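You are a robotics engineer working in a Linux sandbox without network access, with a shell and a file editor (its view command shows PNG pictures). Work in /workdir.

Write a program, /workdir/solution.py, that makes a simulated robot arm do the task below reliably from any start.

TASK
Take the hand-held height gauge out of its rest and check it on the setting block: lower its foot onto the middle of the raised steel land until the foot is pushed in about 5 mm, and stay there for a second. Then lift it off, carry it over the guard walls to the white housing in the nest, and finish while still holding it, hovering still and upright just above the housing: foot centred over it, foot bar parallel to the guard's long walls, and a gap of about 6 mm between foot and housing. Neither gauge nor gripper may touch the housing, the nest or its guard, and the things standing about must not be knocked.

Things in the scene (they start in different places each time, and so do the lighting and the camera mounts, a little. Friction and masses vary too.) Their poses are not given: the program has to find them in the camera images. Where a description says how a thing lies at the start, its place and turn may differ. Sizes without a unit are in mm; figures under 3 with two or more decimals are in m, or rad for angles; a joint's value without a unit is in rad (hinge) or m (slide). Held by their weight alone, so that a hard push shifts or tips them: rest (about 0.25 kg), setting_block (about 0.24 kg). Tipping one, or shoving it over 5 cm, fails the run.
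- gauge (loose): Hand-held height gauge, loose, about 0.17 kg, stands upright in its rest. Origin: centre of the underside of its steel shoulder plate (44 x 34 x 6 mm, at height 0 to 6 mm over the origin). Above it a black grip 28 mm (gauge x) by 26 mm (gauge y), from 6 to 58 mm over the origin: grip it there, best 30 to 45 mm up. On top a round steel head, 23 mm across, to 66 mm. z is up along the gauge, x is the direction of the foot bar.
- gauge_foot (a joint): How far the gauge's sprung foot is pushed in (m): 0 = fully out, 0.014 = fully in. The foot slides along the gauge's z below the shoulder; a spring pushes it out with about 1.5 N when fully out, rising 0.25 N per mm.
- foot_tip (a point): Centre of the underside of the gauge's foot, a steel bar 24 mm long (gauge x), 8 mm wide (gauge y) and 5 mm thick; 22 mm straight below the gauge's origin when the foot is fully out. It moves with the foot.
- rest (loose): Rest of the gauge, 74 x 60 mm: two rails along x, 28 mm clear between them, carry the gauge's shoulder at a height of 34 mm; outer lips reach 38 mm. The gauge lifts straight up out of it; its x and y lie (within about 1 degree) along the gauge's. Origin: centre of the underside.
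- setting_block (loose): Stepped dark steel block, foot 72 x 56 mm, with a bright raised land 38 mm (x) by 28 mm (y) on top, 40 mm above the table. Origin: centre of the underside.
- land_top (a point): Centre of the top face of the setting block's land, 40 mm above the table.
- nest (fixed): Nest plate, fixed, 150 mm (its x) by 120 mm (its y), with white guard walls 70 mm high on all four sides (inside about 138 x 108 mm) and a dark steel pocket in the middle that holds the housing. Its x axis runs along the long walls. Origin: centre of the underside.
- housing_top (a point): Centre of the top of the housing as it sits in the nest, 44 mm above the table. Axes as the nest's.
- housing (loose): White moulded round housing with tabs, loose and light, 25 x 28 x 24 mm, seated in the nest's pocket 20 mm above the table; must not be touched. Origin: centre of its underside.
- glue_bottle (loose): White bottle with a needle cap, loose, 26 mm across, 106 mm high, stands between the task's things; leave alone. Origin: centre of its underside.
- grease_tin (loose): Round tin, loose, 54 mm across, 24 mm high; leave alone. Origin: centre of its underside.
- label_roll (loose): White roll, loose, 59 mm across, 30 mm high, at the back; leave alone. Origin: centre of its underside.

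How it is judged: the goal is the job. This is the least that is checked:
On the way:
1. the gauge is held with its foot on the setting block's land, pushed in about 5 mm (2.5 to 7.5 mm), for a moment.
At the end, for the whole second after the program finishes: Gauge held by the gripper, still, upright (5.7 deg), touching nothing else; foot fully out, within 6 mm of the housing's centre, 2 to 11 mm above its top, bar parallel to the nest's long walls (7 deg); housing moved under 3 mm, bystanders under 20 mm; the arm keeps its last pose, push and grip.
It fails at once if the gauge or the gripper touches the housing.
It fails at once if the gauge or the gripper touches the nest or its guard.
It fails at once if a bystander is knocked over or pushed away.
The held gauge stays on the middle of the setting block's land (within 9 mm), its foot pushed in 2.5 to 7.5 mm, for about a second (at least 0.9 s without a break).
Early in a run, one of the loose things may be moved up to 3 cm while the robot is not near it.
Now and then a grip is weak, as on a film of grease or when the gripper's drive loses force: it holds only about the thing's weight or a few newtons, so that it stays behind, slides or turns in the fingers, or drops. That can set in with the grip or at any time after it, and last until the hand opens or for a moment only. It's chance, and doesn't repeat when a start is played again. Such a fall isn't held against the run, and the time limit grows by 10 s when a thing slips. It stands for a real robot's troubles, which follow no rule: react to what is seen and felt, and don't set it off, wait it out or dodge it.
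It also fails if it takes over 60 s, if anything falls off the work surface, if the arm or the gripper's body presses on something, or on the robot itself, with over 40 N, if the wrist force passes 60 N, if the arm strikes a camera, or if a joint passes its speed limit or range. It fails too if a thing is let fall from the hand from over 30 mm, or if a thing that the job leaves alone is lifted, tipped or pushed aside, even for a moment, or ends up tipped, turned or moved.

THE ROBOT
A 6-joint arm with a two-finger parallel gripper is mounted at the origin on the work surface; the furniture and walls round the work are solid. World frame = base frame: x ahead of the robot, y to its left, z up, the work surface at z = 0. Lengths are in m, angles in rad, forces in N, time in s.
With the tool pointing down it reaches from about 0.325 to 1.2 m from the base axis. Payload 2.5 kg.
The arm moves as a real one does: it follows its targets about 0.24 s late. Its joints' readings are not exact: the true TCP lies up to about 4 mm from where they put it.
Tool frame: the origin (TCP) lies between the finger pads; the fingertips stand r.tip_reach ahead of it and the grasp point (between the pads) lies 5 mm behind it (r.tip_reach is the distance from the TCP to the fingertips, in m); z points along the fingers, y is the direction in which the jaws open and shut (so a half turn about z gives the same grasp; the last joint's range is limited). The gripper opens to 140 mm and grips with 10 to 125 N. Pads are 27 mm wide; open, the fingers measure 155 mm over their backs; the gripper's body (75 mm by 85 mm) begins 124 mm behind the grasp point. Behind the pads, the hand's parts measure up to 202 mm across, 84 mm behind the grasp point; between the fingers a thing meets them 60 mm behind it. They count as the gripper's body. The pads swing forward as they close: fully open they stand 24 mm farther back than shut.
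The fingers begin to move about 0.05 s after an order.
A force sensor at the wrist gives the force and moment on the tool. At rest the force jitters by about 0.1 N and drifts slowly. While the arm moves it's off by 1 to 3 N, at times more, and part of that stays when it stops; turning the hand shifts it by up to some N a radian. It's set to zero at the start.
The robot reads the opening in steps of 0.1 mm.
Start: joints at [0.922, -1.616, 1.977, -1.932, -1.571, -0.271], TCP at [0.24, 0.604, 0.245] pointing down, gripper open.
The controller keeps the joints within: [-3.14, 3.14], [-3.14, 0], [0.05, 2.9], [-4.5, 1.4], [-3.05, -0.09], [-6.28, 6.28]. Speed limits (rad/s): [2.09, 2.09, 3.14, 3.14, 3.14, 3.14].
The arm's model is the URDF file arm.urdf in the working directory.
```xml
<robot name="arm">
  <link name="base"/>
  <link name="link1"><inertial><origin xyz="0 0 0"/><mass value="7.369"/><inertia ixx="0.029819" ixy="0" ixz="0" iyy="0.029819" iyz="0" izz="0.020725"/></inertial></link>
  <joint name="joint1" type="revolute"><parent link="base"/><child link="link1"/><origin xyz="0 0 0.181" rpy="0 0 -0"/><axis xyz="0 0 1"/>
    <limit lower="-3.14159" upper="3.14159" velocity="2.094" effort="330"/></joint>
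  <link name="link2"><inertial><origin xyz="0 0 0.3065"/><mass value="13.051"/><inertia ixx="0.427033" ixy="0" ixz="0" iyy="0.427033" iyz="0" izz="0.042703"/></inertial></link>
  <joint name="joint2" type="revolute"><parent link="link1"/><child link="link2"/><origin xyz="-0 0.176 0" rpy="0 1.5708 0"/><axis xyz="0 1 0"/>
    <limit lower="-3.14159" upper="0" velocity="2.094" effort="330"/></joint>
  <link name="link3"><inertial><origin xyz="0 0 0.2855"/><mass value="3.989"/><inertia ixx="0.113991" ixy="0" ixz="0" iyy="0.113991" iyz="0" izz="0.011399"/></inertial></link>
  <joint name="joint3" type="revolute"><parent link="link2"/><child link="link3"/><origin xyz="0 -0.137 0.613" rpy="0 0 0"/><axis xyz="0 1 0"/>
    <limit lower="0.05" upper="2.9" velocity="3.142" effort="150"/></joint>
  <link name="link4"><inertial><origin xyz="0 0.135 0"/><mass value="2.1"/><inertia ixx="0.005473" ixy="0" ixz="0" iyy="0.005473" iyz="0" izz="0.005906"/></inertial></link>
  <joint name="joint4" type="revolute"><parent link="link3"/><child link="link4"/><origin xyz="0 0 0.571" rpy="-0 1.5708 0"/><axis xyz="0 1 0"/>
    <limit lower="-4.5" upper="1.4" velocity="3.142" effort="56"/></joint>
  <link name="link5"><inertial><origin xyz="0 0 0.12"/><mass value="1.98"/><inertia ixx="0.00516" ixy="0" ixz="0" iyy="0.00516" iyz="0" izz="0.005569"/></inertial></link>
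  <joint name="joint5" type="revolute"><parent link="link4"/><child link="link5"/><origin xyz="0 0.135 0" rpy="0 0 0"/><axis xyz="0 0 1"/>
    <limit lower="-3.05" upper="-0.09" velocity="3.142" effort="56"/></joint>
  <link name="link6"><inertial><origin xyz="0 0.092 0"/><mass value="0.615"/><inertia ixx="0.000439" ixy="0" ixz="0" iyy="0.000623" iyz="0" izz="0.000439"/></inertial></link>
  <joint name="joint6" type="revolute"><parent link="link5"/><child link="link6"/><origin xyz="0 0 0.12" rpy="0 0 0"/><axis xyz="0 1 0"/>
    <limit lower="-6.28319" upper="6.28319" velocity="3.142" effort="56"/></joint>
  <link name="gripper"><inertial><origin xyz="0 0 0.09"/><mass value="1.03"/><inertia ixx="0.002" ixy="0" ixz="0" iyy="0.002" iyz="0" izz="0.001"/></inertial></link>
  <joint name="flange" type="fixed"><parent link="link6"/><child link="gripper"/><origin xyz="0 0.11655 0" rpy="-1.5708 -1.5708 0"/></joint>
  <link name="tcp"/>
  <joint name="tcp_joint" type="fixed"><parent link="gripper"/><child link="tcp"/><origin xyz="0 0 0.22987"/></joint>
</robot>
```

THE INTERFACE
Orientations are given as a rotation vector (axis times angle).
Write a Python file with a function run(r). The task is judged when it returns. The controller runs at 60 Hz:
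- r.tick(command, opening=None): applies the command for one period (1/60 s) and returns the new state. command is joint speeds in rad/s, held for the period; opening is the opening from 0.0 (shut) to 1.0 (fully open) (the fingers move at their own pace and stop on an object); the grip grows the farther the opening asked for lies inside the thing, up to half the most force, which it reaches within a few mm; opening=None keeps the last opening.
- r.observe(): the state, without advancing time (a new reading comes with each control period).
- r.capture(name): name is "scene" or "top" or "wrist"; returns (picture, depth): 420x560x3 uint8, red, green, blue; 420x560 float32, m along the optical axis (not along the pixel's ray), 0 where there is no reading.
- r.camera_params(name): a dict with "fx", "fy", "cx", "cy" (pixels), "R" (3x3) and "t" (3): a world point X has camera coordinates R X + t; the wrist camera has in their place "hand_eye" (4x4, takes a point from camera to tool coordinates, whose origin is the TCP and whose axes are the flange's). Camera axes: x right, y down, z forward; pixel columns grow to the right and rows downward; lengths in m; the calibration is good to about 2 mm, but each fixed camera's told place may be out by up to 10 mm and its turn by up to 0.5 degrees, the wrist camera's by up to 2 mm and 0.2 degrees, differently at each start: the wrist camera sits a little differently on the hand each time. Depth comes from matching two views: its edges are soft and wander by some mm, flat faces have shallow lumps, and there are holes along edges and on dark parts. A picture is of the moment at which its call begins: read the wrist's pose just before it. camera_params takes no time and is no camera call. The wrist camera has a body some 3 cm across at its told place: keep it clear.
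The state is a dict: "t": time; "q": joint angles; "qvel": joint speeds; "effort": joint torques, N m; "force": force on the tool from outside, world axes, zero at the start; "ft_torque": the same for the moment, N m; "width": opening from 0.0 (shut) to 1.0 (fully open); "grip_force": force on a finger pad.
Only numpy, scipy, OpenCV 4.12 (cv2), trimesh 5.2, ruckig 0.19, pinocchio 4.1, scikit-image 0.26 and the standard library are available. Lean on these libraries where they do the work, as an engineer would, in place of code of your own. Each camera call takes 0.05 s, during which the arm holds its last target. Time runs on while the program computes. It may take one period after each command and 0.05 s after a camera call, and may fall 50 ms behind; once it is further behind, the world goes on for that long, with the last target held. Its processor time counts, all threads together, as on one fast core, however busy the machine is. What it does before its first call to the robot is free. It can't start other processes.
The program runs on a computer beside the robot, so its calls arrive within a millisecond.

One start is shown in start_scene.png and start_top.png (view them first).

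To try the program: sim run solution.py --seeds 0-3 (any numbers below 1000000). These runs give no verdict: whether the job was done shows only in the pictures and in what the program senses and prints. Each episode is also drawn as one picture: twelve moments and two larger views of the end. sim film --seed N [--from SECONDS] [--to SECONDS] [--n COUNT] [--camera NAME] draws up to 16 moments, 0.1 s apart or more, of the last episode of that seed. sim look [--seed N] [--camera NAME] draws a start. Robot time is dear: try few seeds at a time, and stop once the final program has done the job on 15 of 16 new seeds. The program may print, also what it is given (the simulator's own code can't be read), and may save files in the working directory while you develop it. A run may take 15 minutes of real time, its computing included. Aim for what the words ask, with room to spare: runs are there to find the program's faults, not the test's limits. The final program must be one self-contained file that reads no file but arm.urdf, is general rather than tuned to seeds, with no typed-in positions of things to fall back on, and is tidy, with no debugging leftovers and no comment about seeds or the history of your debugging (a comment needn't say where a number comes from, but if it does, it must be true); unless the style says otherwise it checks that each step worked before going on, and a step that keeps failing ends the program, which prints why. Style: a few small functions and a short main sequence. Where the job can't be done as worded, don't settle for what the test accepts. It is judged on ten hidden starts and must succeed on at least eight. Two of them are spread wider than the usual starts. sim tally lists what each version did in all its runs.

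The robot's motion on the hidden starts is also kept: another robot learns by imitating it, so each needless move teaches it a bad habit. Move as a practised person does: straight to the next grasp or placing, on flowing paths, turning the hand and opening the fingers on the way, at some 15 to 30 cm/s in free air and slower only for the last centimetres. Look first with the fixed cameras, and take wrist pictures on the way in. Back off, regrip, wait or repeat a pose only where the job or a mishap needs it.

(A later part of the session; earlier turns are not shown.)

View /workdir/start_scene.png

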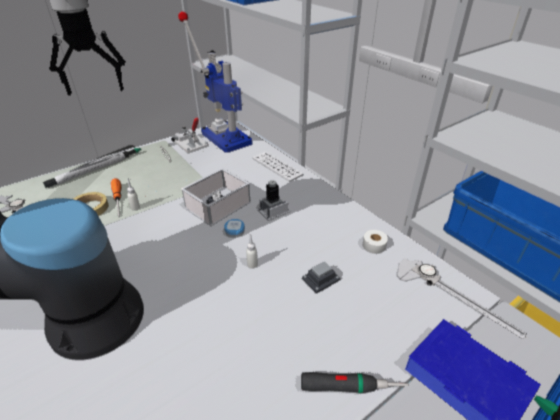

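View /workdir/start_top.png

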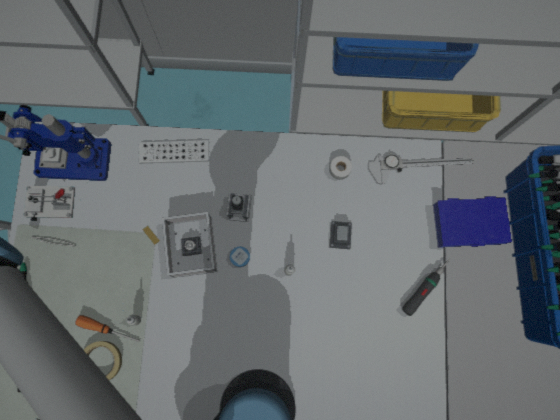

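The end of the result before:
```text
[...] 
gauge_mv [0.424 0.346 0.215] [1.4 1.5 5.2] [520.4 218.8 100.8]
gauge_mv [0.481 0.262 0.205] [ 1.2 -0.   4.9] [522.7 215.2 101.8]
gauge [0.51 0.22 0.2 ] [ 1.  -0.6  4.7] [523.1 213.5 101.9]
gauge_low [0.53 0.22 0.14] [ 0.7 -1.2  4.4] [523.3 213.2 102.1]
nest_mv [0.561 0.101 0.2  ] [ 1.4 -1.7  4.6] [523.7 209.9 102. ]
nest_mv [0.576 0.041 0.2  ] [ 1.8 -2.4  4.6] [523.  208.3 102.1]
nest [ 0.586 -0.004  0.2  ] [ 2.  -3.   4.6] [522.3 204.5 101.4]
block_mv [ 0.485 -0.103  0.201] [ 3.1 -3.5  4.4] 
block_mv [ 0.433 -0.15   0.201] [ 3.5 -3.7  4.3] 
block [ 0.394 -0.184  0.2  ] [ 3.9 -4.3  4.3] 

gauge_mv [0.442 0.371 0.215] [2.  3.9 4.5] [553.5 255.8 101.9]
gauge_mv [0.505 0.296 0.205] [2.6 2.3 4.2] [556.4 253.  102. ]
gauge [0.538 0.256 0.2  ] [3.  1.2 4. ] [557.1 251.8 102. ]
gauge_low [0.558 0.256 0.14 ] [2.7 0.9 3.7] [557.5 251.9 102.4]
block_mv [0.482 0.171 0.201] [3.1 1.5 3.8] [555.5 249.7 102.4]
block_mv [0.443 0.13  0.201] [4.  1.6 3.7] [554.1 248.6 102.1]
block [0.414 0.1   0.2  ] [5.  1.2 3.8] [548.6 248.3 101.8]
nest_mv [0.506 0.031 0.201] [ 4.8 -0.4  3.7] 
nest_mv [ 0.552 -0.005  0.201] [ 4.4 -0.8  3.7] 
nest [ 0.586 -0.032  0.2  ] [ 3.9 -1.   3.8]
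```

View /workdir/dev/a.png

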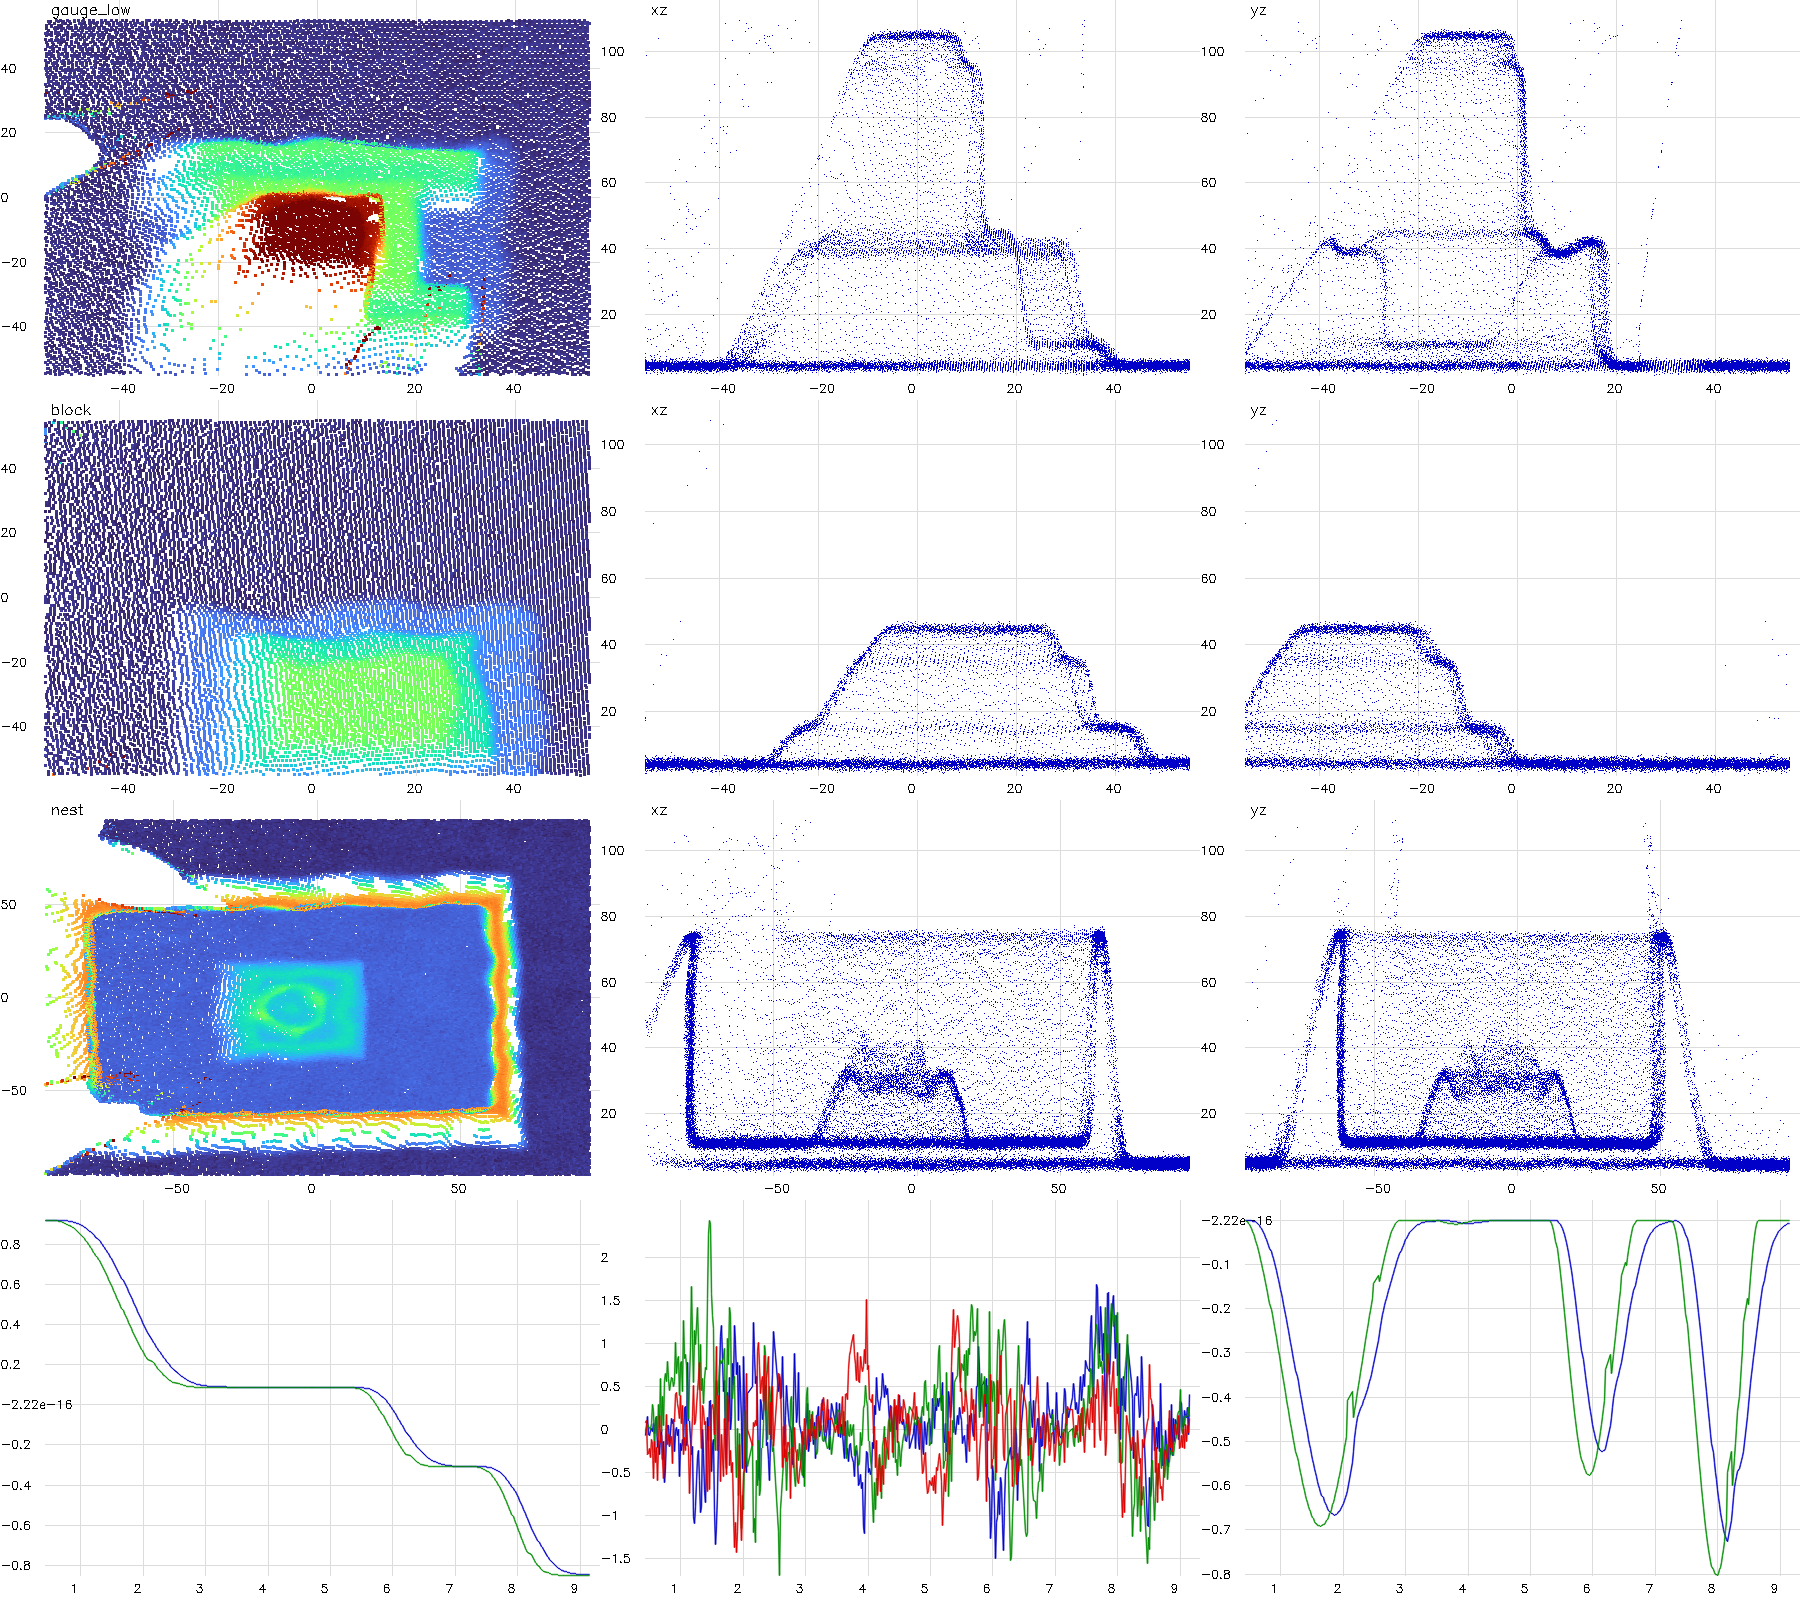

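```bash
cd /workdir; cat > dev/percep.py <<'E'
import cv2
import numpy as np
import pinocchio as pin
from scipy.optimize import least_squares
from scipy.spatial.transform import Rotation

def boxes(*rows):
    """Boxes given in mm as (x0, x1, y0, y1, z0, z1) -> centres and half sizes in m."""
    b = np.array(rows, float).reshape(-1, 3, 2) / 1000
    return np.stack([b.mean(2), np.ptp(b, axis=2) / 2], 1)

def slab(length, width, z0, z1, x=0, y=0):
    return x - length / 2, x + length / 2, y - width / 2, y + width / 2, z0, z1

GAUGE = boxes(slab(44, 34, 0, 6), slab(28, 26, 6, 58), slab(20, 20, 58, 66), slab(24, 8, -22, -17), slab(6, 6, -17, 0))
RESTING = boxes(slab(74, 60, 0, 6), slab(66, 14, 6, 35, y=21), slab(66, 14, 6, 35, y=-21), slab(44, 34, 34, 40), slab(28, 26, 40, 92), slab(20, 20, 92, 100))
BLOCK = boxes(slab(72, 56, 0, 11), slab(50, 40, 11, 31), slab(38, 28, 31, 40))
NEST = boxes(slab(150, 120, 0, 6), slab(46, 46, 6, 27), slab(22, 22, 27, 36), slab(150, 6, 6, 70, y=57), slab(150, 6, 6, 70, y=-57), slab(6, 120, 6, 70, x=72), slab(6, 120, 6, 70, x=-72))
TABLE = boxes(slab(400,400,-50,0))
CELL=.004
def pose(xyz=(0, 0, 0), yaw=0.0, pitch=0.0, roll=0.0):
    T = np.eye(4)
    T[:3, :3] = pin.rpy.rpyToMatrix(roll, pitch, yaw)
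    T[:3, 3] = xyz
    return T
def local(points, T): return (points - T[:3, 3]) @ T[:3, :3]
def yaw_of(T): return np.arctan2(T[1,0],T[0,0])
def distance(points, shape):
    d = np.abs(points.T[None] - shape[:, 0, :, None]) - shape[:, 1, :, None]
    return (np.sqrt((np.maximum(d, 0)**2).sum(1)) + np.minimum(d.max(1), 0)).min(0)
def cloud(pic, p, C, step=1, steep=None):
    im,d=pic
    ok=d>0
    if steep: 
        ok&=(cv2.dilate(d,np.ones((3,3)))-d<steep)
    v,u=np.nonzero(ok[::step,::step]);v*=step;u*=step;z=d[v,u]
    P=np.stack([(u-p['cx'])/p['fx']*z,(v-p['cy'])/p['fy']*z,z],1)
    return P@C[:3,:3].T+C[:3,3], im[v,u].max(1)
def level(X):
    S=X[::23]; S=S[(np.hypot(S[:,0],S[:,1])<.8)]
    c=np.array([0,0,0.]);A=np.c_[S[:,:2],np.ones(len(S))]
    for tol in (.03,.012,.006):
        k=abs(S[:,2]-A@c)<tol
        c=np.linalg.lstsq(A[k],S[k,2],rcond=None)[0]
    X=X.copy();X[:,2]-=X[:,:2]@c[:2]+c[2]; return X
def hmap(X,lo,size):
    ij=np.rint((X[:,:2]-lo)/CELL).astype(int); ok=((ij>=0)&(ij<size)).all(1)
    H=np.zeros(size,np.float32); np.maximum.at(H,tuple(ij[ok].T),X[ok,2].astype(np.float32))
    return H
def templates(shape):
    n=int((np.hypot(*shape[0,1,:2])+.01)/CELL)
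    g=np.arange(-n-.25,n+.5,.5)*CELL
    P=np.stack(np.meshgrid(g,g,[0],indexing='ij'),-1).reshape(-1,3);out=[]
    for yaw in np.radians(np.arange(-90,90,10)):
        L=local(P,pose(yaw=yaw))
        ins=(abs(L[:,None,:2]-shape[:,0,:2])<shape[:,1,:2]).all(2)
        T=(ins*shape.sum(1)[:,2]).max(1).reshape(len(g),-1).astype(np.float32)
        T=cv2.GaussianBlur(cv2.resize(T,(2*n+1,)*2,interpolation=cv2.INTER_AREA),(0,0),1.)
        out.append((yaw,T,(T>.0002).astype(np.float32)))
    return out
def search(H,tm):
    S=[]
    H=cv2.GaussianBlur(H,(0,0),.7)
    for yaw,T,K in tm:
        S.append((2*cv2.filter2D(H,-1,T)-cv2.filter2D(H*H,-1,K))/(T*T).sum())
    return np.array(S)
def fit(points, shape, T, free, scale=.0015):
    def moved(x):
        d = np.zeros(6); d[free] = x
        return T @ pose(d[:3], *d[3:]*30)
    res = least_squares(lambda x: distance(local(points, moved(x)), shape), np.zeros(len(free)), loss='cauchy', f_scale=scale, diff_step=None, x_scale=.003, max_nfev=15, ftol=1e-3)
    return moved(res.x), np.mean(abs(res.fun) < .003)
E
cat > dev/t1.py <<'E'
import pickle,glob,time
from percep import *
SH={'gauge':RESTING,'block':BLOCK,'nest':NEST};TM={n:templates(s) for n,s in SH.items()}
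for f in sorted(glob.glob('dev/g_*.pkl'))+sorted(glob.glob('dev/l_*.pkl')):
    D=pickle.load(open(f,'rb'));p=D['top_p'];C=np.eye(4);C[:3,:3]=p['R'].T;C[:3,3]=-p['R'].T@p['t']
    t=time.process_time()
    X,b=cloud(D['top'],p,C);X=level(X);lo=np.array([.2,-.6]);size=(150,300)
    H=hmap(X,lo,size);H=cv2.morphologyEx(np.minimum(H,.15),cv2.MORPH_CLOSE,np.ones((3,3))) 
    o={}
    for n in SH:
        S=search(H,TM[n]);B=S.max(0);res=[]
        for _ in range(3):
            a,c=np.unravel_index(B.argmax(),B.shape);xy=lo+np.array([a,c])*CELL;yaw=TM[n][S[:,a,c].argmax()][0]
            k=(np.hypot(*(X[:,:2]-xy).T)<.03)&(X[:,2]>.01); k2=(np.hypot(*(X[:,:2]-xy).T)<.07)&(X[:,2]<.005)
            res.append(f'{xy.round(3)} {np.degrees(yaw):4.0f} {B[a,c]:.2f} dark {np.percentile(b[k],25)/np.percentile(b[k2],60):.2f}' if k.any() and k2.any() else '-');B[max(a-12,0):a+12,max(c-12,0):c+12]=-9
            if n not in o:o[n]=pose([*xy,0],yaw)
        print(n,' | '.join(res))
    print('t',time.process_time()-t)
    for n,s,T,pic in D.get('pics',[]):
        nn=n.split('_')[0];t=time.process_time()
        X,b=cloud(pic,D['wrist_p'],T@D['wrist_p']['hand_eye'],2,.006);X=X[X[:,2]<.112]
        lo=o[nn][:2,3]-.14;H=hmap(X,lo,(71,71));S=search(H,TM[nn])[:,20:51,20:51];k,a,c=np.unravel_index(S.argmax(),S.shape)
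        G=pose([*(lo+(np.array([a,c])+20)*CELL),.004],TM[nn][k][0]);t1=time.process_time()
        P=X[(abs(local(X,G)[:,:2])<SH[nn][0,1,:2]+.008).all(1)];P=P[::max(1,len(P)//1200)]
        if len(P)<50: print('   ',n,'none');continue
        G2,ql=fit(P,np.r_[SH[nn],TABLE],G,[0,1,2,3])
        print('   ',n,(G[:2,3]*1e3).round(),round(np.degrees(yaw_of(G))),'%.2f'%S.max(),(G2[:3,3]*1e3).round(1),'%.1f q %.2f'%(np.degrees(yaw_of(G2)),ql),len(P),'%.3f %.3f'%(t1-t,time.process_time()-t1))
E
OMP_NUM_THREADS=1 OPENBLAS_NUM_THREADS=1 python3 dev/t1.py
```

```text
gauge [0.56 0.38]   50 0.89 dark 0.35 | [0.524 0.032]  -90 0.75 dark 0.40 | [0.368 0.032]   60 0.69 dark 0.94
block [0.528 0.032]   10 0.95 dark 0.40 | [0.368 0.032]   50 0.91 dark 0.94 | [ 0.652 -0.192]  -50 0.87 dark 0.95
nest - | [0.356 0.596]  -70 0.42 dark 0.99 | [0.64  0.252]  -80 0.41 dark 0.77
t 0.696647451
gauge [ 0.544 -0.116]   10 0.93 dark 0.34 | [0.504 0.556]  -30 0.78 dark 0.53 | [0.54  0.256]   60 0.78 dark 0.39
block [0.54  0.256]  -10 0.96 dark 0.39 | [0.4   0.112]    0 0.90 dark 0.94 | [ 0.636 -0.188]  -10 0.87 dark 0.92
nest [ 0.212 -0.592]  -80 0.46 dark 0.99 | [ 0.448 -0.316]    0 0.41 dark 0.40 | [0.404 0.112]   70 0.40 dark 0.94
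t 0.6631047050000003
gauge [ 0.596 -0.1  ]   10 0.94 dark 0.51 | [0.508 0.536]  -30 0.83 dark 0.49 | [0.512 0.268]    0 0.74 dark 0.39
block [0.512 0.268]   10 0.96 dark 0.39 | [0.396 0.06 ]    0 0.89 dark 0.91 | [ 0.42  -0.264]  -80 0.85 dark 0.38
nest [ 0.42  -0.264]    0 0.60 dark 0.38 | [ 0.648 -0.22 ]  -80 0.41 dark 0.84 | [ 0.656 -0.356]  -90 0.40 dark 0.72
t 0.6757145199999997
gauge [ 0.48 -0.22]  -10 0.94 dark 0.45 | [0.52  0.548]  -30 0.83 dark 0.45 | [0.676 0.024]  -90 0.76 dark 0.38
block [0.676 0.024]   10 0.95 dark 0.38 | [0.34  0.104]  -90 0.92 dark 0.75 | [0.452 0.312]  -20 0.83 dark 0.64
nest [0.456 0.312]  -20 0.48 dark 0.64 | [0.416 0.58 ]    0 0.42 dark 0.98 | [0.34  0.104]   20 0.39 dark 0.75
t 0.6745163729999999
gauge [ 0.36  -0.248]  -20 0.95 dark 0.52 | [0.5   0.532]  -40 0.79 dark 0.61 | [0.372 0.216]  -60 0.78 dark 0.39
block [0.372 0.216]   40 0.96 dark 0.39 | [0.364 0.06 ]  -50 0.89 dark 0.98 | [ 0.568 -0.12 ]  -10 0.88 dark 0.57
nest [ 0.568 -0.124]  -10 0.67 dark 0.58 | [ 0.2   -0.432]    0 0.46 dark 0.99 | [0.408 0.596]  -90 0.45 dark 0.98
t 0.6927525610000003
    block_mv [376. 240.] 30 0.91 [376.7 234.3   3.5] 33.7 q 0.98 1756 0.043 0.037
    block_mv [376. 236.] 30 0.90 [376.3 233.6   3.7] 32.6 q 0.99 1906 0.043 0.030
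    block [376. 212.] 30 0.89 [375.4 210.4   3.7] 34.3 q 0.99 1955 0.040 0.042
    nest_mv [ 576. -108.] -10 0.61 [ 574.5 -109.5    3.9] -10.2 q 0.96 1333 0.048 0.043
    nest_mv [ 576. -108.] -10 0.72 [ 572.9 -110.     4.1] -10.0 q 0.97 1284 0.049 0.051
    nest [ 572. -108.] -10 0.69 [ 572.4 -108.8    4.1] -8.4 q 0.97 1373 0.049 0.044
    gauge_mv [ 372. -236.] 0 0.86 [ 367.7 -240.7    3.9] -9.1 q 0.96 1601 0.043 0.069
    gauge_mv [ 372. -240.] -10 0.91 [ 366.8 -240.9    3.8] -8.7 q 0.97 1753 0.042 0.060
    gauge [ 368. -240.] -10 0.92 [ 367.5 -241.     3.9] -10.1 q 0.97 1775 0.042 0.043
    gauge_low [ 372. -240.] -10 0.91 [ 366.7 -241.2    3.8] -9.5 q 0.97 1237 0.043 0.038
gauge [0.532 0.22 ]  -50 0.94 dark 0.51 | [ 0.412 -0.18 ]    0 0.77 dark 0.41 | [0.516 0.548]   60 0.77 dark 0.48
block [ 0.416 -0.184]  -10 0.96 dark 0.42 | [0.34  0.088]  -50 0.92 dark 0.95 | [ 0.604 -0.004]  -80 0.84 dark 0.49
nest [ 0.604 -0.004]   10 0.59 dark 0.49 | - | [0.66 0.26]   40 0.38 dark 0.79
t 0.5916221239999997
    gauge_mv [520. 220.] -50 0.90 [521.2 213.7   5.4] -47.1 q 0.96 2221 0.047 0.084
    gauge_mv [524. 216.] -50 0.92 [522.4 211.7   5.1] -47.2 q 0.97 1922 0.043 0.072
    gauge [524. 212.] -50 0.91 [522.4 211.3   4.9] -48.5 q 0.97 1750 0.038 0.047
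    gauge_low [524. 212.] -50 0.88 [522.  211.3   4.5] -47.5 q 0.97 1278 0.038 0.032
    nest_mv [600.  -8.] 10 0.53 [597.6  -8.7   5.3] 11.6 q 0.97 1238 0.062 0.053
    nest_mv [600. -12.] 10 0.68 [597.8 -12.5   5.2] 8.0 q 0.96 1241 0.050 0.020
    nest [600. -12.] 10 0.69 [597.4 -12.3   5. ] 8.2 q 0.97 1363 0.034 0.026
    block_mv [ 436. -216.] 50 0.83 [ 431.9 -218.8    4.7] 58.0 q 0.92 1294 0.028 0.028
    block_mv [ 424. -216.] 0 0.88 [ 421.2 -216.3    4.5] -1.5 q 0.99 1769 0.027 0.019
    block [ 420. -216.] -10 0.87 [ 421.2 -216.6    4.5] -1.0 q 0.99 1996 0.028 0.026
gauge [0.556 0.256]  -50 0.91 dark 0.54 | [ 0.448 -0.368]    0 0.80 dark 0.34 | [0.512 0.544]  -40 0.68 dark 0.58
block [0.432 0.1  ]  -50 0.92 dark 0.94 | [ 0.452 -0.368]  -20 0.89 dark 0.34 | [ 0.604 -0.028]  -80 0.86 dark 0.42
nest [ 0.608 -0.032]   10 0.65 dark 0.42 | [0.66  0.308]   20 0.43 dark 0.88 | [0.436 0.1  ]   60 0.41 dark 0.94
t 0.4484504430000005
    gauge_mv [552. 256.] -40 0.91 [554.9 252.2   4.6] -41.2 q 0.98 2161 0.029 0.034
    gauge_mv [556. 256.] -40 0.92 [555.8 252.1   4.3] -41.5 q 0.97 1896 0.029 0.035
    gauge [560. 252.] -40 0.91 [556.  251.9   4.3] -40.6 q 0.97 1767 0.029 0.040
    gauge_low [560. 252.] -40 0.87 [555.3 252.1   3.8] -40.6 q 0.97 1260 0.030 0.032
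    block_mv [444.  76.] 50 0.59 [440.9  75.2   3.7] 51.9 q 0.85 1410 0.033 0.036
    block_mv [428.  92.] 20 0.92 [428.5  90.4   3.4] 20.0 q 0.68 1719 0.036 0.028
    block [428.  88.] -20 0.92 [428.3  88.5   3.6] -19.1 q 0.69 1890 0.038 0.022
    nest_mv [596. -36.] 0 0.45 [596.3 -36.3   4.5] 0.8 q 0.96 1300 0.042 0.028
    nest_mv [596. -36.] 0 0.54 [595.6 -36.6   4.3] 0.9 q 0.95 1284 0.036 0.026
    nest [596. -40.] 10 0.62 [595.6 -40.3   4.2] 5.1 q 0.97 1352 0.044 0.063
```

```bash
cd /workdir; cat >> dev/percep.py <<'E'

CELL=.005
K3=np.ones((3,3),np.uint8)
def smooth(H): return cv2.GaussianBlur(cv2.dilate(H,K3),(0,0),.8)
def templates(shape,span=180):
    n=int((np.hypot(*shape[0,1,:2])+.008)/CELL)
    g=np.arange(-n,n+1)*CELL
    P=np.stack(np.meshgrid(g,g,[0],indexing='ij'),-1).reshape(-1,3);out=[]
    for yaw in np.radians(np.arange(-90,span-90,10)):
        L=local(P,pose(yaw=yaw))
        ins=(abs(L[:,None,:2]-shape[:,0,:2])<shape[:,1,:2]).all(2)
        T=smooth((ins*shape.sum(1)[:,2]).max(1).reshape(len(g),-1).astype(np.float32))
        out.append((yaw,T,(T>.001).astype(np.float32)))
    return out
def search(H,tm):
    S=[];H=smooth(H)
    for yaw,T,K in tm:
        S.append(np.pad((2*cv2.matchTemplate(H,T,cv2.TM_CCORR)-cv2.matchTemplate(H*H,K,cv2.TM_CCORR))/(T*T).sum(),len(T)//2,constant_values=-1))
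    return np.array(S)
def fit(points, shape, T, free, scale=.001):
    def moved(x):
        d = np.zeros(6); d[free] = x
        return T @ pose(d[:3], *d[3:]*30)
    def res(x):
        d=distance(local(points, moved(x)), shape)
        return d/np.sqrt(1+np.abs(d)/scale+(d/.005)**2*2)
    r = least_squares(res, np.zeros(len(free)), x_scale=.005, max_nfev=12, ftol=1e-3)
    return moved(r.x), np.mean(abs(distance(local(points, moved(r.x)), shape)) < .003),r.nfev
E
cat > dev/t1.py <<'E'
import pickle,glob,time
from percep import *
cv2.setNumThreads(1)
SH={'gauge':RESTING,'block':BLOCK,'nest':NEST};TM={n:templates(s) for n,s in SH.items()}
for f in sorted(glob.glob('dev/g_*.pkl'))+sorted(glob.glob('dev/l_*.pkl')):
    D=pickle.load(open(f,'rb'));p=D['top_p'];C=np.eye(4);C[:3,:3]=p['R'].T;C[:3,3]=-p['R'].T@p['t']
    t=time.process_time()
    X,b=cloud(D['top'],p,C);X=level(X);lo=np.array([.15,-.65]);size=(140,260)
    H=hmap(X,lo,size);H=np.minimum(H,.15)*(H>.01)
    B=hmap(np.c_[X[:,:2],b],lo,size); dark=cv2.blur(B,(9,9))/np.maximum(cv2.medianBlur(B.astype('u1'),31),1)
    o={}
    for n in SH:
        S=search(H,TM[n]);B=S.max(0);res=[]
        for _ in range(4 if n=='block' else 3):
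            a,c=np.unravel_index(B.argmax(),B.shape);xy=lo+np.array([a,c])*CELL;yaw=TM[n][S[:,a,c].argmax()][0]
            res.append(f'{xy.round(3)} {np.degrees(yaw):4.0f} {B[a,c]:.2f} d {dark[a,c]:.2f}');B[max(a-12,0):a+12,max(c-12,0):c+12]=-9
            if n not in o:o[n]=pose([*xy,0],yaw)
        print(n,' | '.join(res))
    print('t',time.process_time()-t)
    for n,s,T,pic in D.get('pics',[]):
        nn=n.split('_')[0];t=time.process_time()
        X,b=cloud(pic,D['wrist_p'],T@D['wrist_p']['hand_eye'],2,.006);X=X[X[:,2]<.112]
        m=len(TM[nn][0][1])//2+10
        lo=o[nn][:2,3]-m*CELL;H=hmap(X,lo,(2*m+1,)*2);S=search(H*(H>.01),TM[nn]);k,a,c=np.unravel_index(S.argmax(),S.shape)
        G=pose([*(lo+(np.array([a,c]))*CELL),.004],TM[nn][k][0]);t1=time.process_time()
        P=X[(abs(local(X,G)[:,:2])<SH[nn][0,1,:2]+.008).all(1)];lw=P[:,2]<.018;P=np.r_[P[lw][::max(1,lw.sum()//200)],P[~lw][::max(1,(~lw).sum()//600)]]
        if len(P)<50: print('   ',n,'none');continue
        G2,ql,nf=fit(P,np.r_[SH[nn],TABLE],G,[0,1,2,3])
        print('   ',n,(G[:2,3]*1e3).round(),round(np.degrees(yaw_of(G))),'%.2f'%S.max(),(G2[:3,3]*1e3).round(1),'%.1f q %.2f'%(np.degrees(yaw_of(G2)),ql),nf,len(P),'%.3f %.3f'%(t1-t,time.process_time()-t1))
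E
OMP_NUM_THREADS=1 OPENBLAS_NUM_THREADS=1 python3 dev/t1.py
```

```text
gauge [0.56 0.38]  -30 0.95 d 0.65 | [0.52 0.55]   40 0.76 d 0.66 | [0.525 0.035]    0 0.75 d 0.63
block [0.525 0.035]   10 0.96 d 0.63 | [0.37 0.03]   60 0.94 d 0.99 | [ 0.65 -0.19]  -30 0.94 d 1.02 | [ 0.435 -0.345]  -20 0.85 d 0.69
nest [ 0.435 -0.345]  -20 0.84 d 0.69 | [ 0.415 -0.41 ]   50 0.55 d 0.92 | [ 0.495 -0.385]  -40 0.52 d 0.88
t 0.19528656200000005
gauge [ 0.545 -0.115]   20 0.96 d 0.62 | [0.505 0.555]   40 0.86 d 0.81 | [0.54 0.26]    0 0.77 d 0.65
block [0.54 0.26]  -10 0.96 d 0.65 | [ 0.635 -0.19 ]  -30 0.94 d 0.96 | [0.4  0.11]    0 0.91 d 1.00 | [ 0.275 -0.375]  -40 0.85 d 0.50
nest [ 0.45  -0.315]    0 0.80 d 0.68 | [ 0.475 -0.38 ]  -80 0.52 d 0.69 | [ 0.37 -0.35]   40 0.49 d 0.76
t 0.14534227599999994
gauge [ 0.6 -0.1]   10 0.96 d 0.69 | [0.505 0.535]  -40 0.88 d 0.78 | [0.51  0.265]    0 0.73 d 0.66
block [0.51  0.265]   10 0.96 d 0.66 | [ 0.65  -0.215]  -30 0.93 d 1.01 | [0.395 0.06 ]    0 0.90 d 0.97 | [ 0.42  -0.265]   10 0.88 d 0.66
nest [ 0.42 -0.26]    0 0.80 d 0.62 | [ 0.355 -0.27 ]   10 0.43 d 0.90 | [ 0.485 -0.26 ]   10 0.42 d 0.90
t 0.11588164299999981
gauge [ 0.48 -0.22]  -20 0.95 d 0.71 | [0.52  0.545]  -40 0.87 d 0.77 | [0.675 0.025]    0 0.77 d 0.63
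block [0.675 0.025]   10 0.96 d 0.63 | [ 0.695 -0.17 ]  -30 0.92 d 0.97 | [0.34  0.105]  -90 0.92 d 0.91 | [ 0.335 -0.425]  -40 0.86 d 0.61
nest [0.455 0.31 ]  -20 0.84 d 0.75 | [0.515 0.295]  -20 0.44 d 0.86 | [ 0.505 -0.525]  -90 0.42 d 1.00
t 0.11225480600000015
gauge [ 0.36 -0.25]   80 0.97 d 0.71 | [0.5  0.53]  -40 0.88 d 0.75 | [0.375 0.215]    0 0.76 d 0.72
block [0.375 0.22 ]   40 0.98 d 0.70 | [ 0.53 -0.31]   60 0.94 d 0.99 | [ 0.57 -0.12]  -10 0.90 d 0.83 | [0.365 0.06 ]  -90 0.89 d 1.03
nest [ 0.57  -0.125]  -10 0.83 d 0.79 | [ 0.63  -0.135]  -10 0.44 d 0.77 | [ 0.495 -0.535]  -90 0.44 d 0.99
t 0.1135837959999999
    block_mv [375. 235.] 40 0.94 [376.8 234.3   3.6] 34.4 q 0.98 9 971 0.018 0.021
    block_mv [375. 235.] 40 0.94 [376.3 233.5   3.6] 34.1 q 0.99 9 972 0.017 0.020
    block [375. 210.] 40 0.94 [375.4 210.5   3.6] 35.5 q 0.98 8 1019 0.018 0.018
    nest_mv [ 575. -110.] -10 0.72 [ 575.1 -109.7    3.7] -10.3 q 0.94 5 874 0.021 0.019
    nest_mv [ 575. -110.] -10 0.88 [ 572.5 -110.     3.8] -10.1 q 0.95 10 915 0.019 0.035
    nest [ 575. -110.] -10 0.90 [ 572.1 -110.7    3.6] -10.1 q 0.94 7 994 0.020 0.026
    gauge_mv [ 370. -235.] -10 0.94 [ 367.4 -241.     4.1] -9.3 q 0.96 11 1047 0.017 0.037
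    gauge_mv [ 370. -240.] 80 0.94 [ 367.9 -240.5    4. ] 82.3 q 0.90 10 1150 0.017 0.038
    gauge [ 370. -240.] -10 0.94 [ 366.4 -240.9    4. ] -9.6 q 0.98 10 1137 0.017 0.037
    gauge_low [ 365. -240.] -20 0.78 [ 366.3 -241.9    3.9] -9.1 q 0.97 10 937 0.017 0.031
gauge [0.53 0.22]   40 0.96 d 0.73 | [0.515 0.55 ]  -40 0.88 d 0.72 | [ 0.415 -0.18 ]    0 0.77 d 0.67
block [ 0.415 -0.18 ]  -10 0.97 d 0.67 | [0.34  0.085]   80 0.93 d 0.98 | [ 0.655 -0.17 ]  -30 0.92 d 0.91 | [ 0.605 -0.005]   10 0.87 d 0.68
nest [ 0.605 -0.005]   10 0.80 d 0.68 | [0.665 0.005]   10 0.43 d 0.87 | [ 0.655 -0.07 ]  -60 0.42 d 0.86
t 0.11515638700000008
    gauge_mv [520. 215.] -60 0.93 [521.1 213.8   5.5] -47.8 q 0.95 12 826 0.018 0.033
    gauge_mv [525. 215.] -50 0.94 [521.6 212.5   5.1] -47.1 q 0.97 10 1110 0.017 0.036
    gauge [520. 215.] -50 0.94 [521.5 211.9   5. ] -49.4 q 0.97 11 1048 0.018 0.040
    gauge_low [525. 205.] 20 0.79 [522.7 209.7   4.7] 30.7 q 0.88 12 885 0.018 0.037
    nest_mv [600. -10.] 10 0.82 [598.2 -11.8   5.1] 8.7 q 0.96 8 869 0.020 0.027
    nest_mv [600. -10.] 10 0.82 [599.1  -9.5   4.9] 11.8 q 0.94 8 914 0.020 0.028
    nest [600. -10.] 10 0.84 [597.7 -10.6   4.5] 10.3 q 0.94 12 986 0.020 0.044
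    block_mv [ 435. -215.] 80 0.90 [ 427.2 -220.2    4.7] 90.6 q 0.95 12 632 0.017 0.019
    block_mv [ 425. -215.] 10 0.90 [ 421.3 -216.2    4.5] -1.6 q 0.98 12 927 0.017 0.024
    block [ 420. -215.] -10 0.91 [ 420.9 -217.     4.6] -0.4 q 0.99 12 1042 0.017 0.028
gauge [0.56 0.26]  -40 0.96 d 0.69 | [0.515 0.545]  -40 0.83 d 0.79 | [ 0.45 -0.37]    0 0.79 d 0.66
block [ 0.45 -0.37]  -30 0.94 d 0.66 | [0.435 0.1  ]  -90 0.91 d 1.00 | [ 0.685 -0.175]  -10 0.89 d 1.01 | [ 0.605 -0.03 ]   10 0.88 d 0.64
nest [ 0.605 -0.03 ]    0 0.81 d 0.64 | [ 0.61  -0.095]    0 0.43 d 0.88 | [ 0.51  -0.515]  -90 0.43 d 1.00
t 0.11052273400000034
    gauge_mv [555. 255.] -30 0.94 [554.8 252.2   4.6] -41.3 q 0.98 12 845 0.019 0.056
    gauge_mv [555. 255.] 60 0.95 [556.1 253.3   4.4] 56.4 q 0.89 10 1141 0.023 0.058
    gauge [560. 250.] -40 0.94 [556.1 251.5   4.3] -40.5 q 0.97 12 1054 0.026 0.062
    gauge_low [555. 245.] 30 0.73 [557.1 250.5   4.1] 38.4 q 0.88 12 861 0.026 0.059
    block_mv none
    block_mv none
    block none
    nest_mv [595. -40.] 10 0.70 [595.3 -39.4   4. ] 4.4 q 0.94 9 892 0.040 0.056
    nest_mv [595. -40.] 10 0.81 [596.6 -38.3   3.9] 7.0 q 0.95 9 922 0.046 0.073
    nest [595. -40.] 10 0.81 [595.5 -40.2   3.7] 5.0 q 0.94 12 959 0.043 0.095
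```

```bash
cd /workdir; cat > solution.py <<'E'
"""Check a height gauge on its setting block, then hold it just above the housing in the nest."""
import cv2
import numpy as np
import pinocchio as pin
import ruckig
from scipy.optimize import least_squares

DT = 1 / 60
CELL = 0.005          # of the height maps
FOOT = 0.022          # gauge origin above its foot tip
GRASP = 0.033         # TCP above the gauge origin
LAND, HOUSING = 0.040, 0.044
CARRY = 0.135         # foot height that clears the bottle and the guard
OPEN = 0.060 / 0.140


class Failure(Exception):
    pass


def shape(*boxes):
    """Boxes (length, width, bottom, top[, x, y]) in mm -> their centres and half sizes in m."""
    length, width, z0, z1, x, y = np.array([(*b, 0, 0)[:6] for b in boxes]).T / 1000
    return np.stack([np.c_[x, y, (z0 + z1) / 2], np.c_[length, width, z1 - z0] / 2], 1)


GAUGE = shape((44, 34, 0, 6), (28, 26, 6, 58), (21, 21, 58, 66), (24, 8, -22, -17), (6, 6, -17, 0))
RESTING = shape((74, 60, 0, 6), (66, 14, 6, 35, 0, 21), (66, 14, 6, 35, 0, -21),
                (44, 34, 34, 40), (28, 26, 40, 92), (21, 21, 92, 100))
BLOCK = shape((72, 56, 0, 11), (50, 40, 11, 31), (38, 28, 31, 40))
NEST = shape((150, 120, 0, 6), (46, 46, 6, 27), (22, 22, 27, 36),
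             (146, 3, 6, 70, 0, 57), (146, 3, 6, 70, 0, -57), (3, 116, 6, 70, 72, 0), (3, 116, 6, 70, -72, 0))
TABLE = shape((400, 400, -50, 0))
HAND = shape((27, 80, -40, 14), (40, 150, -130, -40), (85, 85, -330, -130), (40, 40, -235, -195, 75, -15))


def pose(xyz=(0, 0, 0), yaw=0.0, pitch=0.0, roll=0.0):
    return pin.SE3(pin.rpy.rpyToMatrix(roll, pitch, yaw), np.array(xyz, float))


def yaw_of(frame):
    return np.arctan2(frame.rotation[1, 0], frame.rotation[0, 0])


def local(points, frame):
    return (points - frame.translation) @ frame.rotation


def distance(points, boxes):
    """Signed distance of points from a shape."""
    d = np.abs(points.T - boxes[:, 0, :, None]) - boxes[:, 1, :, None]
    return (np.sqrt((np.maximum(d, 0) ** 2).sum(1)) + np.minimum(d.max(1), 0)).min(0)


class Arm:
    """Adds up overlapping straight moves of the TCP, so that corners and corrections blend."""

    def __init__(self, r):
        self.r, self.state = r, r.observe()
        self.model = pin.buildModelFromUrdf("arm.urdf")
        self.data, self.frame = self.model.createData(), self.model.getFrameId("tcp")
        self.q = self.state["q"].copy()
        self.origin = self.goal = self.forward(self.q)
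        self.moves, self.clock, self.opening = [], 0.0, None

    def forward(self, q):
        pin.framesForwardKinematics(self.model, self.data, q)
        return self.data.oMf[self.frame].copy()

    def tool(self):
        self.state = self.r.observe()
        return self.forward(self.state["q"])

    def go(self, goal, speed=0.28):
        shift = goal.translation - self.goal.translation
        turn = pin.log3(goal.rotation @ self.goal.rotation.T)
        length = max(np.linalg.norm(shift), 0.2 * np.linalg.norm(turn), 1e-6)
        limits, profile = ruckig.InputParameter(1), ruckig.Trajectory(1)
        limits.target_position = [length]
        limits.max_velocity, limits.max_acceleration, limits.max_jerk = [speed], [0.8], [5.0]
        ruckig.Ruckig(1).calculate(limits, profile)
        self.moves.append((self.clock, profile, shift / length, turn / length))
        self.goal = goal

    def step(self):
        self.clock += DT
        position, rotation = self.origin.translation.copy(), self.origin.rotation
        for start, profile, shift, turn in self.moves:
            s = profile.at_time(min(self.clock - start, profile.duration))[0][0]
            position, rotation = position + s * shift, pin.exp3(s * turn) @ rotation
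        now = self.forward(self.q)
        error = np.r_[position - now.translation, pin.log3(rotation @ now.rotation.T)]
        jacobian = pin.computeFrameJacobian(self.model, self.data, self.q, self.frame, pin.LOCAL_WORLD_ALIGNED)
        speeds = np.linalg.solve(jacobian, error) / DT
        speeds /= max(1, np.max(np.abs(speeds) / (0.7 * self.model.velocityLimit)))
        self.q += speeds * DT
        self.state = self.r.tick(speeds, self.opening)

    def follow(self, left=0.0):
        """Run the moves until `left` seconds of them remain."""
        while max(start + profile.duration for start, profile, *_ in self.moves) - self.clock > left:
            self.step()

    def wait(self, seconds):
        for _ in range(round(seconds / DT)):
            self.step()


def cloud(r, name, tool=None):
    """World points and their brightness, without the smear that depth has across edges."""
    picture, depth = r.capture(name)
    c = r.camera_params(name)
    if tool is None:
        camera, keep, step = pin.SE3(c["R"], c["t"]).inverse(), depth > 0, 1
    else:
        camera, step = tool * pin.SE3(c["hand_eye"]), 2
        keep = (depth > 0) & (cv2.dilate(depth, np.ones((5, 5))) - depth < 0.010)
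    v, u = step * np.array(np.nonzero(keep[::step, ::step]))
    z = depth[v, u]
    points = np.c_[(u - c["cx"]) / c["fx"] * z, (v - c["cy"]) / c["fy"] * z, z]
    return points @ camera.rotation.T + camera.translation, picture[v, u]


def raster(xy, values, corner, size):
    cells = np.rint((xy - corner) / CELL).astype(int)
    inside = ((cells >= 0) & (cells < size)).all(1)
    image = np.zeros(size, np.float32)
    np.maximum.at(image, tuple(cells[inside].T), values[inside].astype(np.float32))
    return image


def search(heights, corner, boxes, thicken=1, penalty=0):
    def soften(image):
        return cv2.GaussianBlur(cv2.dilate(image, np.ones((thicken, thicken))), (0, 0), 0.8)

    heights, best = soften(heights * (heights > 0.01)), (-np.inf, None)
    n = int(np.hypot(*boxes[0, 1, :2]) / CELL) + 2
    grid = np.mgrid[-n:n + 1, -n:n + 1, :1].reshape(3, -1).T * CELL
    for yaw in np.radians(np.arange(-90, 90, 10)):
        xy = local(grid, pose(yaw=yaw)).T[:2]
        covered = (np.abs(xy - boxes[:, 0, :2, None]) < boxes[:, 1, :2, None] + 0.001).all(1)
        model = soften(np.float32(covered * boxes.sum(1)[:, 2:]).max(0).reshape(2 * n + 1, -1))
        score = (2 * cv2.matchTemplate(heights, model, cv2.TM_CCORR)
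                 - cv2.matchTemplate(heights ** 2, np.float32(model > 0.001), cv2.TM_CCORR)) / (model ** 2).sum()
        score = np.pad(score, n, constant_values=-1) - penalty
        if score.max() > best[0]:
            cell = np.unravel_index(score.argmax(), score.shape)
            best = score.max(), pose([*(corner + CELL * np.array(cell)), 0], yaw)
    return best


def thin(points, count):
    return points[::max(1, round(len(points) / count))]


def fit(points, boxes, start, free):
    def moved(x):
        change = np.zeros(6)
        change[free] = x
        return start * pose(change[:3], *30 * change[3:])

    def misfit(x):
        d = distance(local(points, moved(x)), boxes)
        return d / np.sqrt(1 + np.abs(d) / 0.001 + (d / 0.0035) ** 2)

    found = moved(least_squares(misfit, np.zeros(len(free)), x_scale=0.005, max_nfev=12, ftol=1e-3).x)
    return np.mean(np.abs(distance(local(points, found), boxes)) < 0.003), found


def survey(r):
    points, colours = cloud(r, "top")
    sample, plane = thin(points[np.hypot(*points.T[:2]) < 0.8], 4000), np.zeros(3)
    terms = np.c_[sample[:, :2], np.ones(len(sample))]
    for band in (0.03, 0.012, 0.006):
        flat = np.abs(sample[:, 2] - terms @ plane) < band
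        plane = np.linalg.lstsq(terms[flat], sample[flat, 2])[0]
    points[:, 2] -= points[:, :2] @ plane[:2] + plane[2]
    corner, size = np.array([0.15, -0.65]), (140, 260)
    heights = raster(points[:, :2], np.minimum(points[:, 2], 0.15), corner, size)
    light = raster(points[:, :2], colours.max(1), corner, size)
    pale = np.clip(cv2.blur(light, (9, 9)) / np.maximum(cv2.medianBlur(np.uint8(light), 31), 1) - 0.75, 0, 1)
    found = []
    for boxes, penalty in ((NEST, 0), (RESTING, 0), (BLOCK, pale)):
        score, place = search(heights, corner, boxes, 3, penalty)
        print(round(score, 2), place.translation, np.degrees(yaw_of(place)))
        cells = np.mgrid[:size[0], :size[1], :1].reshape(3, -1).T * CELL + [*corner, 0]
        heights[(distance(local(cells, place), boxes[:1]) < 0.01).reshape(size)] = 0
        found.append(place)
    return found, points[points[:, 2] > 0.04]


def locate(points, boxes, near, wide):
    points = points[(points[:, 2] < 0.11) & (np.abs(points[:, :2] - near.translation[:2]) < 0.16).all(1)]
    if wide:
        n = int(np.hypot(*boxes[0, 1, :2]) / CELL) + 13
        corner = near.translation[:2] - n * CELL
        score, near = search(raster(points[:, :2], points[:, 2], corner, (2 * n + 1,) * 2), corner, boxes)
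        near.translation[2] = np.median(points[points[:, 2] < 0.015, 2])
    points = points[(np.abs(local(points, near)[:, :2]) < boxes[0, 1, :2] + 0.008).all(1)]
    low = points[:, 2] < 0.018
    share, place = fit(np.r_[thin(points[low], 150), thin(points[~low], 500)], np.r_[boxes, TABLE], near, [0, 1, 2, 3])
    print('locate', len(points), round(share, 2), (place.translation * 1e3).round(1), np.degrees(yaw_of(place)).round(1))
    return place


def upright(place, z, yaw):
    return pose([*place.translation[:2], z], yaw, 0, np.pi)


def nearest(yaw, to, period):
    return to + (yaw - to + period / 2) % period - period / 2


def look(arm):
    tool = arm.tool()
    return cloud(arm.r, "wrist", tool)[0]


def run(r):
    arm = Arm(r)
    (nest, rest, block), clutter = survey(r)
    arm.opening = OPEN
    yaw = nearest(yaw_of(rest), np.arctan2(*rest.translation[1::-1]), np.pi / 2)
    arm.go(upright(rest, 0.18, yaw))
    for left, wide in ((0.45, True), (0.2, False)):
        arm.follow(left)
        rest = locate(look(arm), RESTING, rest, wide)
        yaw = nearest(yaw_of(rest), yaw, np.pi / 2)
        arm.go(upright(rest, 0.18, yaw))
    arm.go(upright(rest, rest.translation[2] + 0.034 + GRASP, yaw), 0.2)
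    arm.follow()
    arm.wait(0.2)
    arm.opening = 0.0
    arm.wait(0.7)
    look(arm)
    print('width', arm.state['width'] * 140, arm.state['grip_force'], np.degrees(yaw - yaw_of(rest)))
    quarter = yaw - yaw_of(rest)
    up = GRASP + FOOT
    arm.go(upright(rest, CARRY + up, yaw))
    arm.follow(0.4)
    look(arm)
    yaw = nearest(yaw_of(nest) + quarter, np.arctan2(*nest.translation[1::-1]), np.pi)
    arm.go(upright(block, CARRY + up, yaw))
    for left, wide in ((0.45, True), (0.2, False)):
        arm.follow(left)
        block = locate(look(arm), BLOCK, block, wide)
        arm.go(upright(block, CARRY + up, yaw))
    touch = block.translation[2] + LAND + up
    print('touch', touch)
    arm.go(upright(block, touch + 0.006, yaw), 0.2)
    arm.follow(0.1)
    arm.go(upright(block, touch - 0.005, yaw), 0.012)
    arm.follow()
    arm.wait(1.0)
    look(arm)
    arm.wait(0.5)
    arm.go(upright(block, CARRY + up, yaw))
    arm.follow(0.4)
    arm.go(upright(nest, CARRY + up, yaw))
    for left, wide in ((0.45, True), (0.2, False)):
        arm.follow(left)
        nest = locate(look(arm), NEST, nest, wide)
        yaw = nearest(yaw_of(nest) + quarter, yaw, np.pi)
        arm.go(upright(nest, CARRY + up, yaw))
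    arm.go(upright(nest, nest.translation[2] + HOUSING + 0.008 + up, yaw), 0.15)
    arm.follow()
    arm.wait(0.6)
    look(arm)
E
cat > dev/rec_tail.py <<'E'

_run = run
class _Rec:
    def __init__(s, r): s.r=r; s.log=[]; s.pics=[]; s.tip_reach=r.tip_reach; s.p={}
    def tick(s,c,o=None):
        st=s.r.tick(c,o); s.log.append((st,np.array(c),o)); return st
    def observe(s): return s.r.observe()
    def capture(s,n):
        st=s.r.observe(); p=s.r.capture(n); s.pics.append((n,st,p)); return p
    def camera_params(s,n):
        s.p[n]=s.r.camera_params(n); return s.p[n]
def run(r):
    import pickle,time
    R=_Rec(r)
    try: _run(R)
    finally:
        f=f'dev/r_{time.time_ns()//10**6%10**9}.pkl'; print(f)
        pickle.dump(dict(log=R.log,pics=R.pics,p=R.p),open(f,'wb'))
E
cat > dev/go.sh <<'E'
cd /workdir; cat solution.py ${2:-} dev/rec_tail.py > dev/recorded.py; sim run dev/recorded.py --seeds $1
E
cat > dev/t2.py <<'E'
import pickle,glob,time,sys
sys.path.insert(0,'/workdir')
from solution import *
class R:
    def __init__(s,pic,p): s.pic,s.p=pic,p
    def capture(s,n): return s.pic
    def camera_params(s,n): return s.p
for f in sorted(glob.glob('dev/l_*.pkl')):
    D=pickle.load(open(f,'rb'));t=time.process_time()
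    (a,b,c),_=survey(R(D['top'],D['top_p']));print(time.process_time()-t)
    o=dict(nest=(NEST,a),gauge=(RESTING,b),block=(BLOCK,c))
    for n,s,T,pic in D['pics']:
        t=time.process_time();print(n,end=' ')
        try: locate(cloud(R(pic,D['wrist_p']),'wrist',pin.SE3(T))[0],*o[n.split('_')[0]],True)
        except Exception as e: print(e)
    print(time.process_time()-t)
E
OMP_NUM_THREADS=1 OPENBLAS_NUM_THREADS=1 python3 dev/t2.py
```

```text
0.82 [ 0.57  -0.125  0.   ] -10.0
0.97 [ 0.36 -0.25  0.  ] -19.999999999999996
0.97 [0.375 0.22  0.   ] 40.0
0.20752473399999993
block_mv locate 1734 0.98 [376.9 234.3   3.6] 34.2
block_mv locate 1861 0.98 [376.2 233.7   3.6] 32.7
block locate 1907 0.98 [375.3 210.8   3.6] 33.6
nest_mv locate 7635 0.95 [ 574.7 -108.     3.8] -10.0
nest_mv locate 7285 0.94 [ 573.9 -108.7    3.9] -10.0
nest locate 6646 0.94 [ 573.8 -109.3    3.9] -9.3
gauge_mv locate 1597 0.97 [ 367.5 -240.5    4.1] -7.9
gauge_mv locate 1648 0.98 [ 366.3 -241.     3.8] -9.3
gauge locate 1703 0.98 [ 366.8 -241.1    4. ] -8.1
gauge_low locate 2302 0.96 [ 366.3 -241.8    3.9] -8.3
0.05214591200000007
0.8 [ 0.605 -0.005  0.   ] 10.0
0.97 [0.53 0.22 0.  ] 40.0
0.97 [ 0.415 -0.18   0.   ] -10.0
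0.19823953999999988
gauge_mv locate 2149 0.96 [521.1 213.7   5.4] -46.4
gauge_mv locate 1769 0.94 [521.5 213.8   5.1] 41.3
gauge locate 1721 0.97 [521.7 211.5   5. ] -49.9
gauge_low locate 2424 0.97 [521.4 211.9   4.5] -47.5
nest_mv locate 8262 0.96 [599.4 -10.2   5.3] 8.6
nest_mv locate 7364 0.94 [599.3  -9.3   4.9] 9.6
nest locate 6559 0.94 [598.7 -11.4   4.8] 8.5
block_mv locate 1385 0.89 [ 431.5 -219.     4.7] 50.3
block_mv locate 1745 0.99 [ 421.3 -216.3    4.5] -1.8
block locate 1987 0.99 [ 420.9 -216.9    4.5] 1.3
0.0491931590000001
0.81 [ 0.605 -0.03   0.   ] 10.0
0.96 [0.56 0.26 0.  ] 50.00000000000001
0.95 [ 0.45 -0.37  0.  ] -19.999999999999996
0.22040786499999987
gauge_mv locate 2182 0.98 [554.8 252.1   4.5] -41.6
gauge_mv locate 1754 0.95 [555.7 252.1   4.4] -40.3
gauge locate 1646 0.94 [558.1 251.7   4.5] 49.6
gauge_low locate 2404 0.96 [555.4 251.5   4. ] -40.6
block_mv locate 0 nan [ 395. -425.   nan] -90.0
block_mv locate 0 nan [ 395. -425.   nan] -90.0
block locate 0 nan [ 395. -425.   nan] -90.0
nest_mv locate 7423 0.94 [596.6 -37.7   4.1] 4.3
nest_mv locate 7325 0.93 [596.5 -37.7   4.1] 3.7
nest locate 6476 0.94 [596.8 -39.    3.8] 5.3
0.06013491899999979
numpy/_core/fromnumeric.py:3860: RuntimeWarning: Mean of empty slice.
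  return _methods._mean(a, axis=axis, dtype=dtype,
numpy/_core/_methods.py:144: RuntimeWarning: invalid value encountered in scalar divide
  ret = ret.dtype.type(ret / rcount)
```

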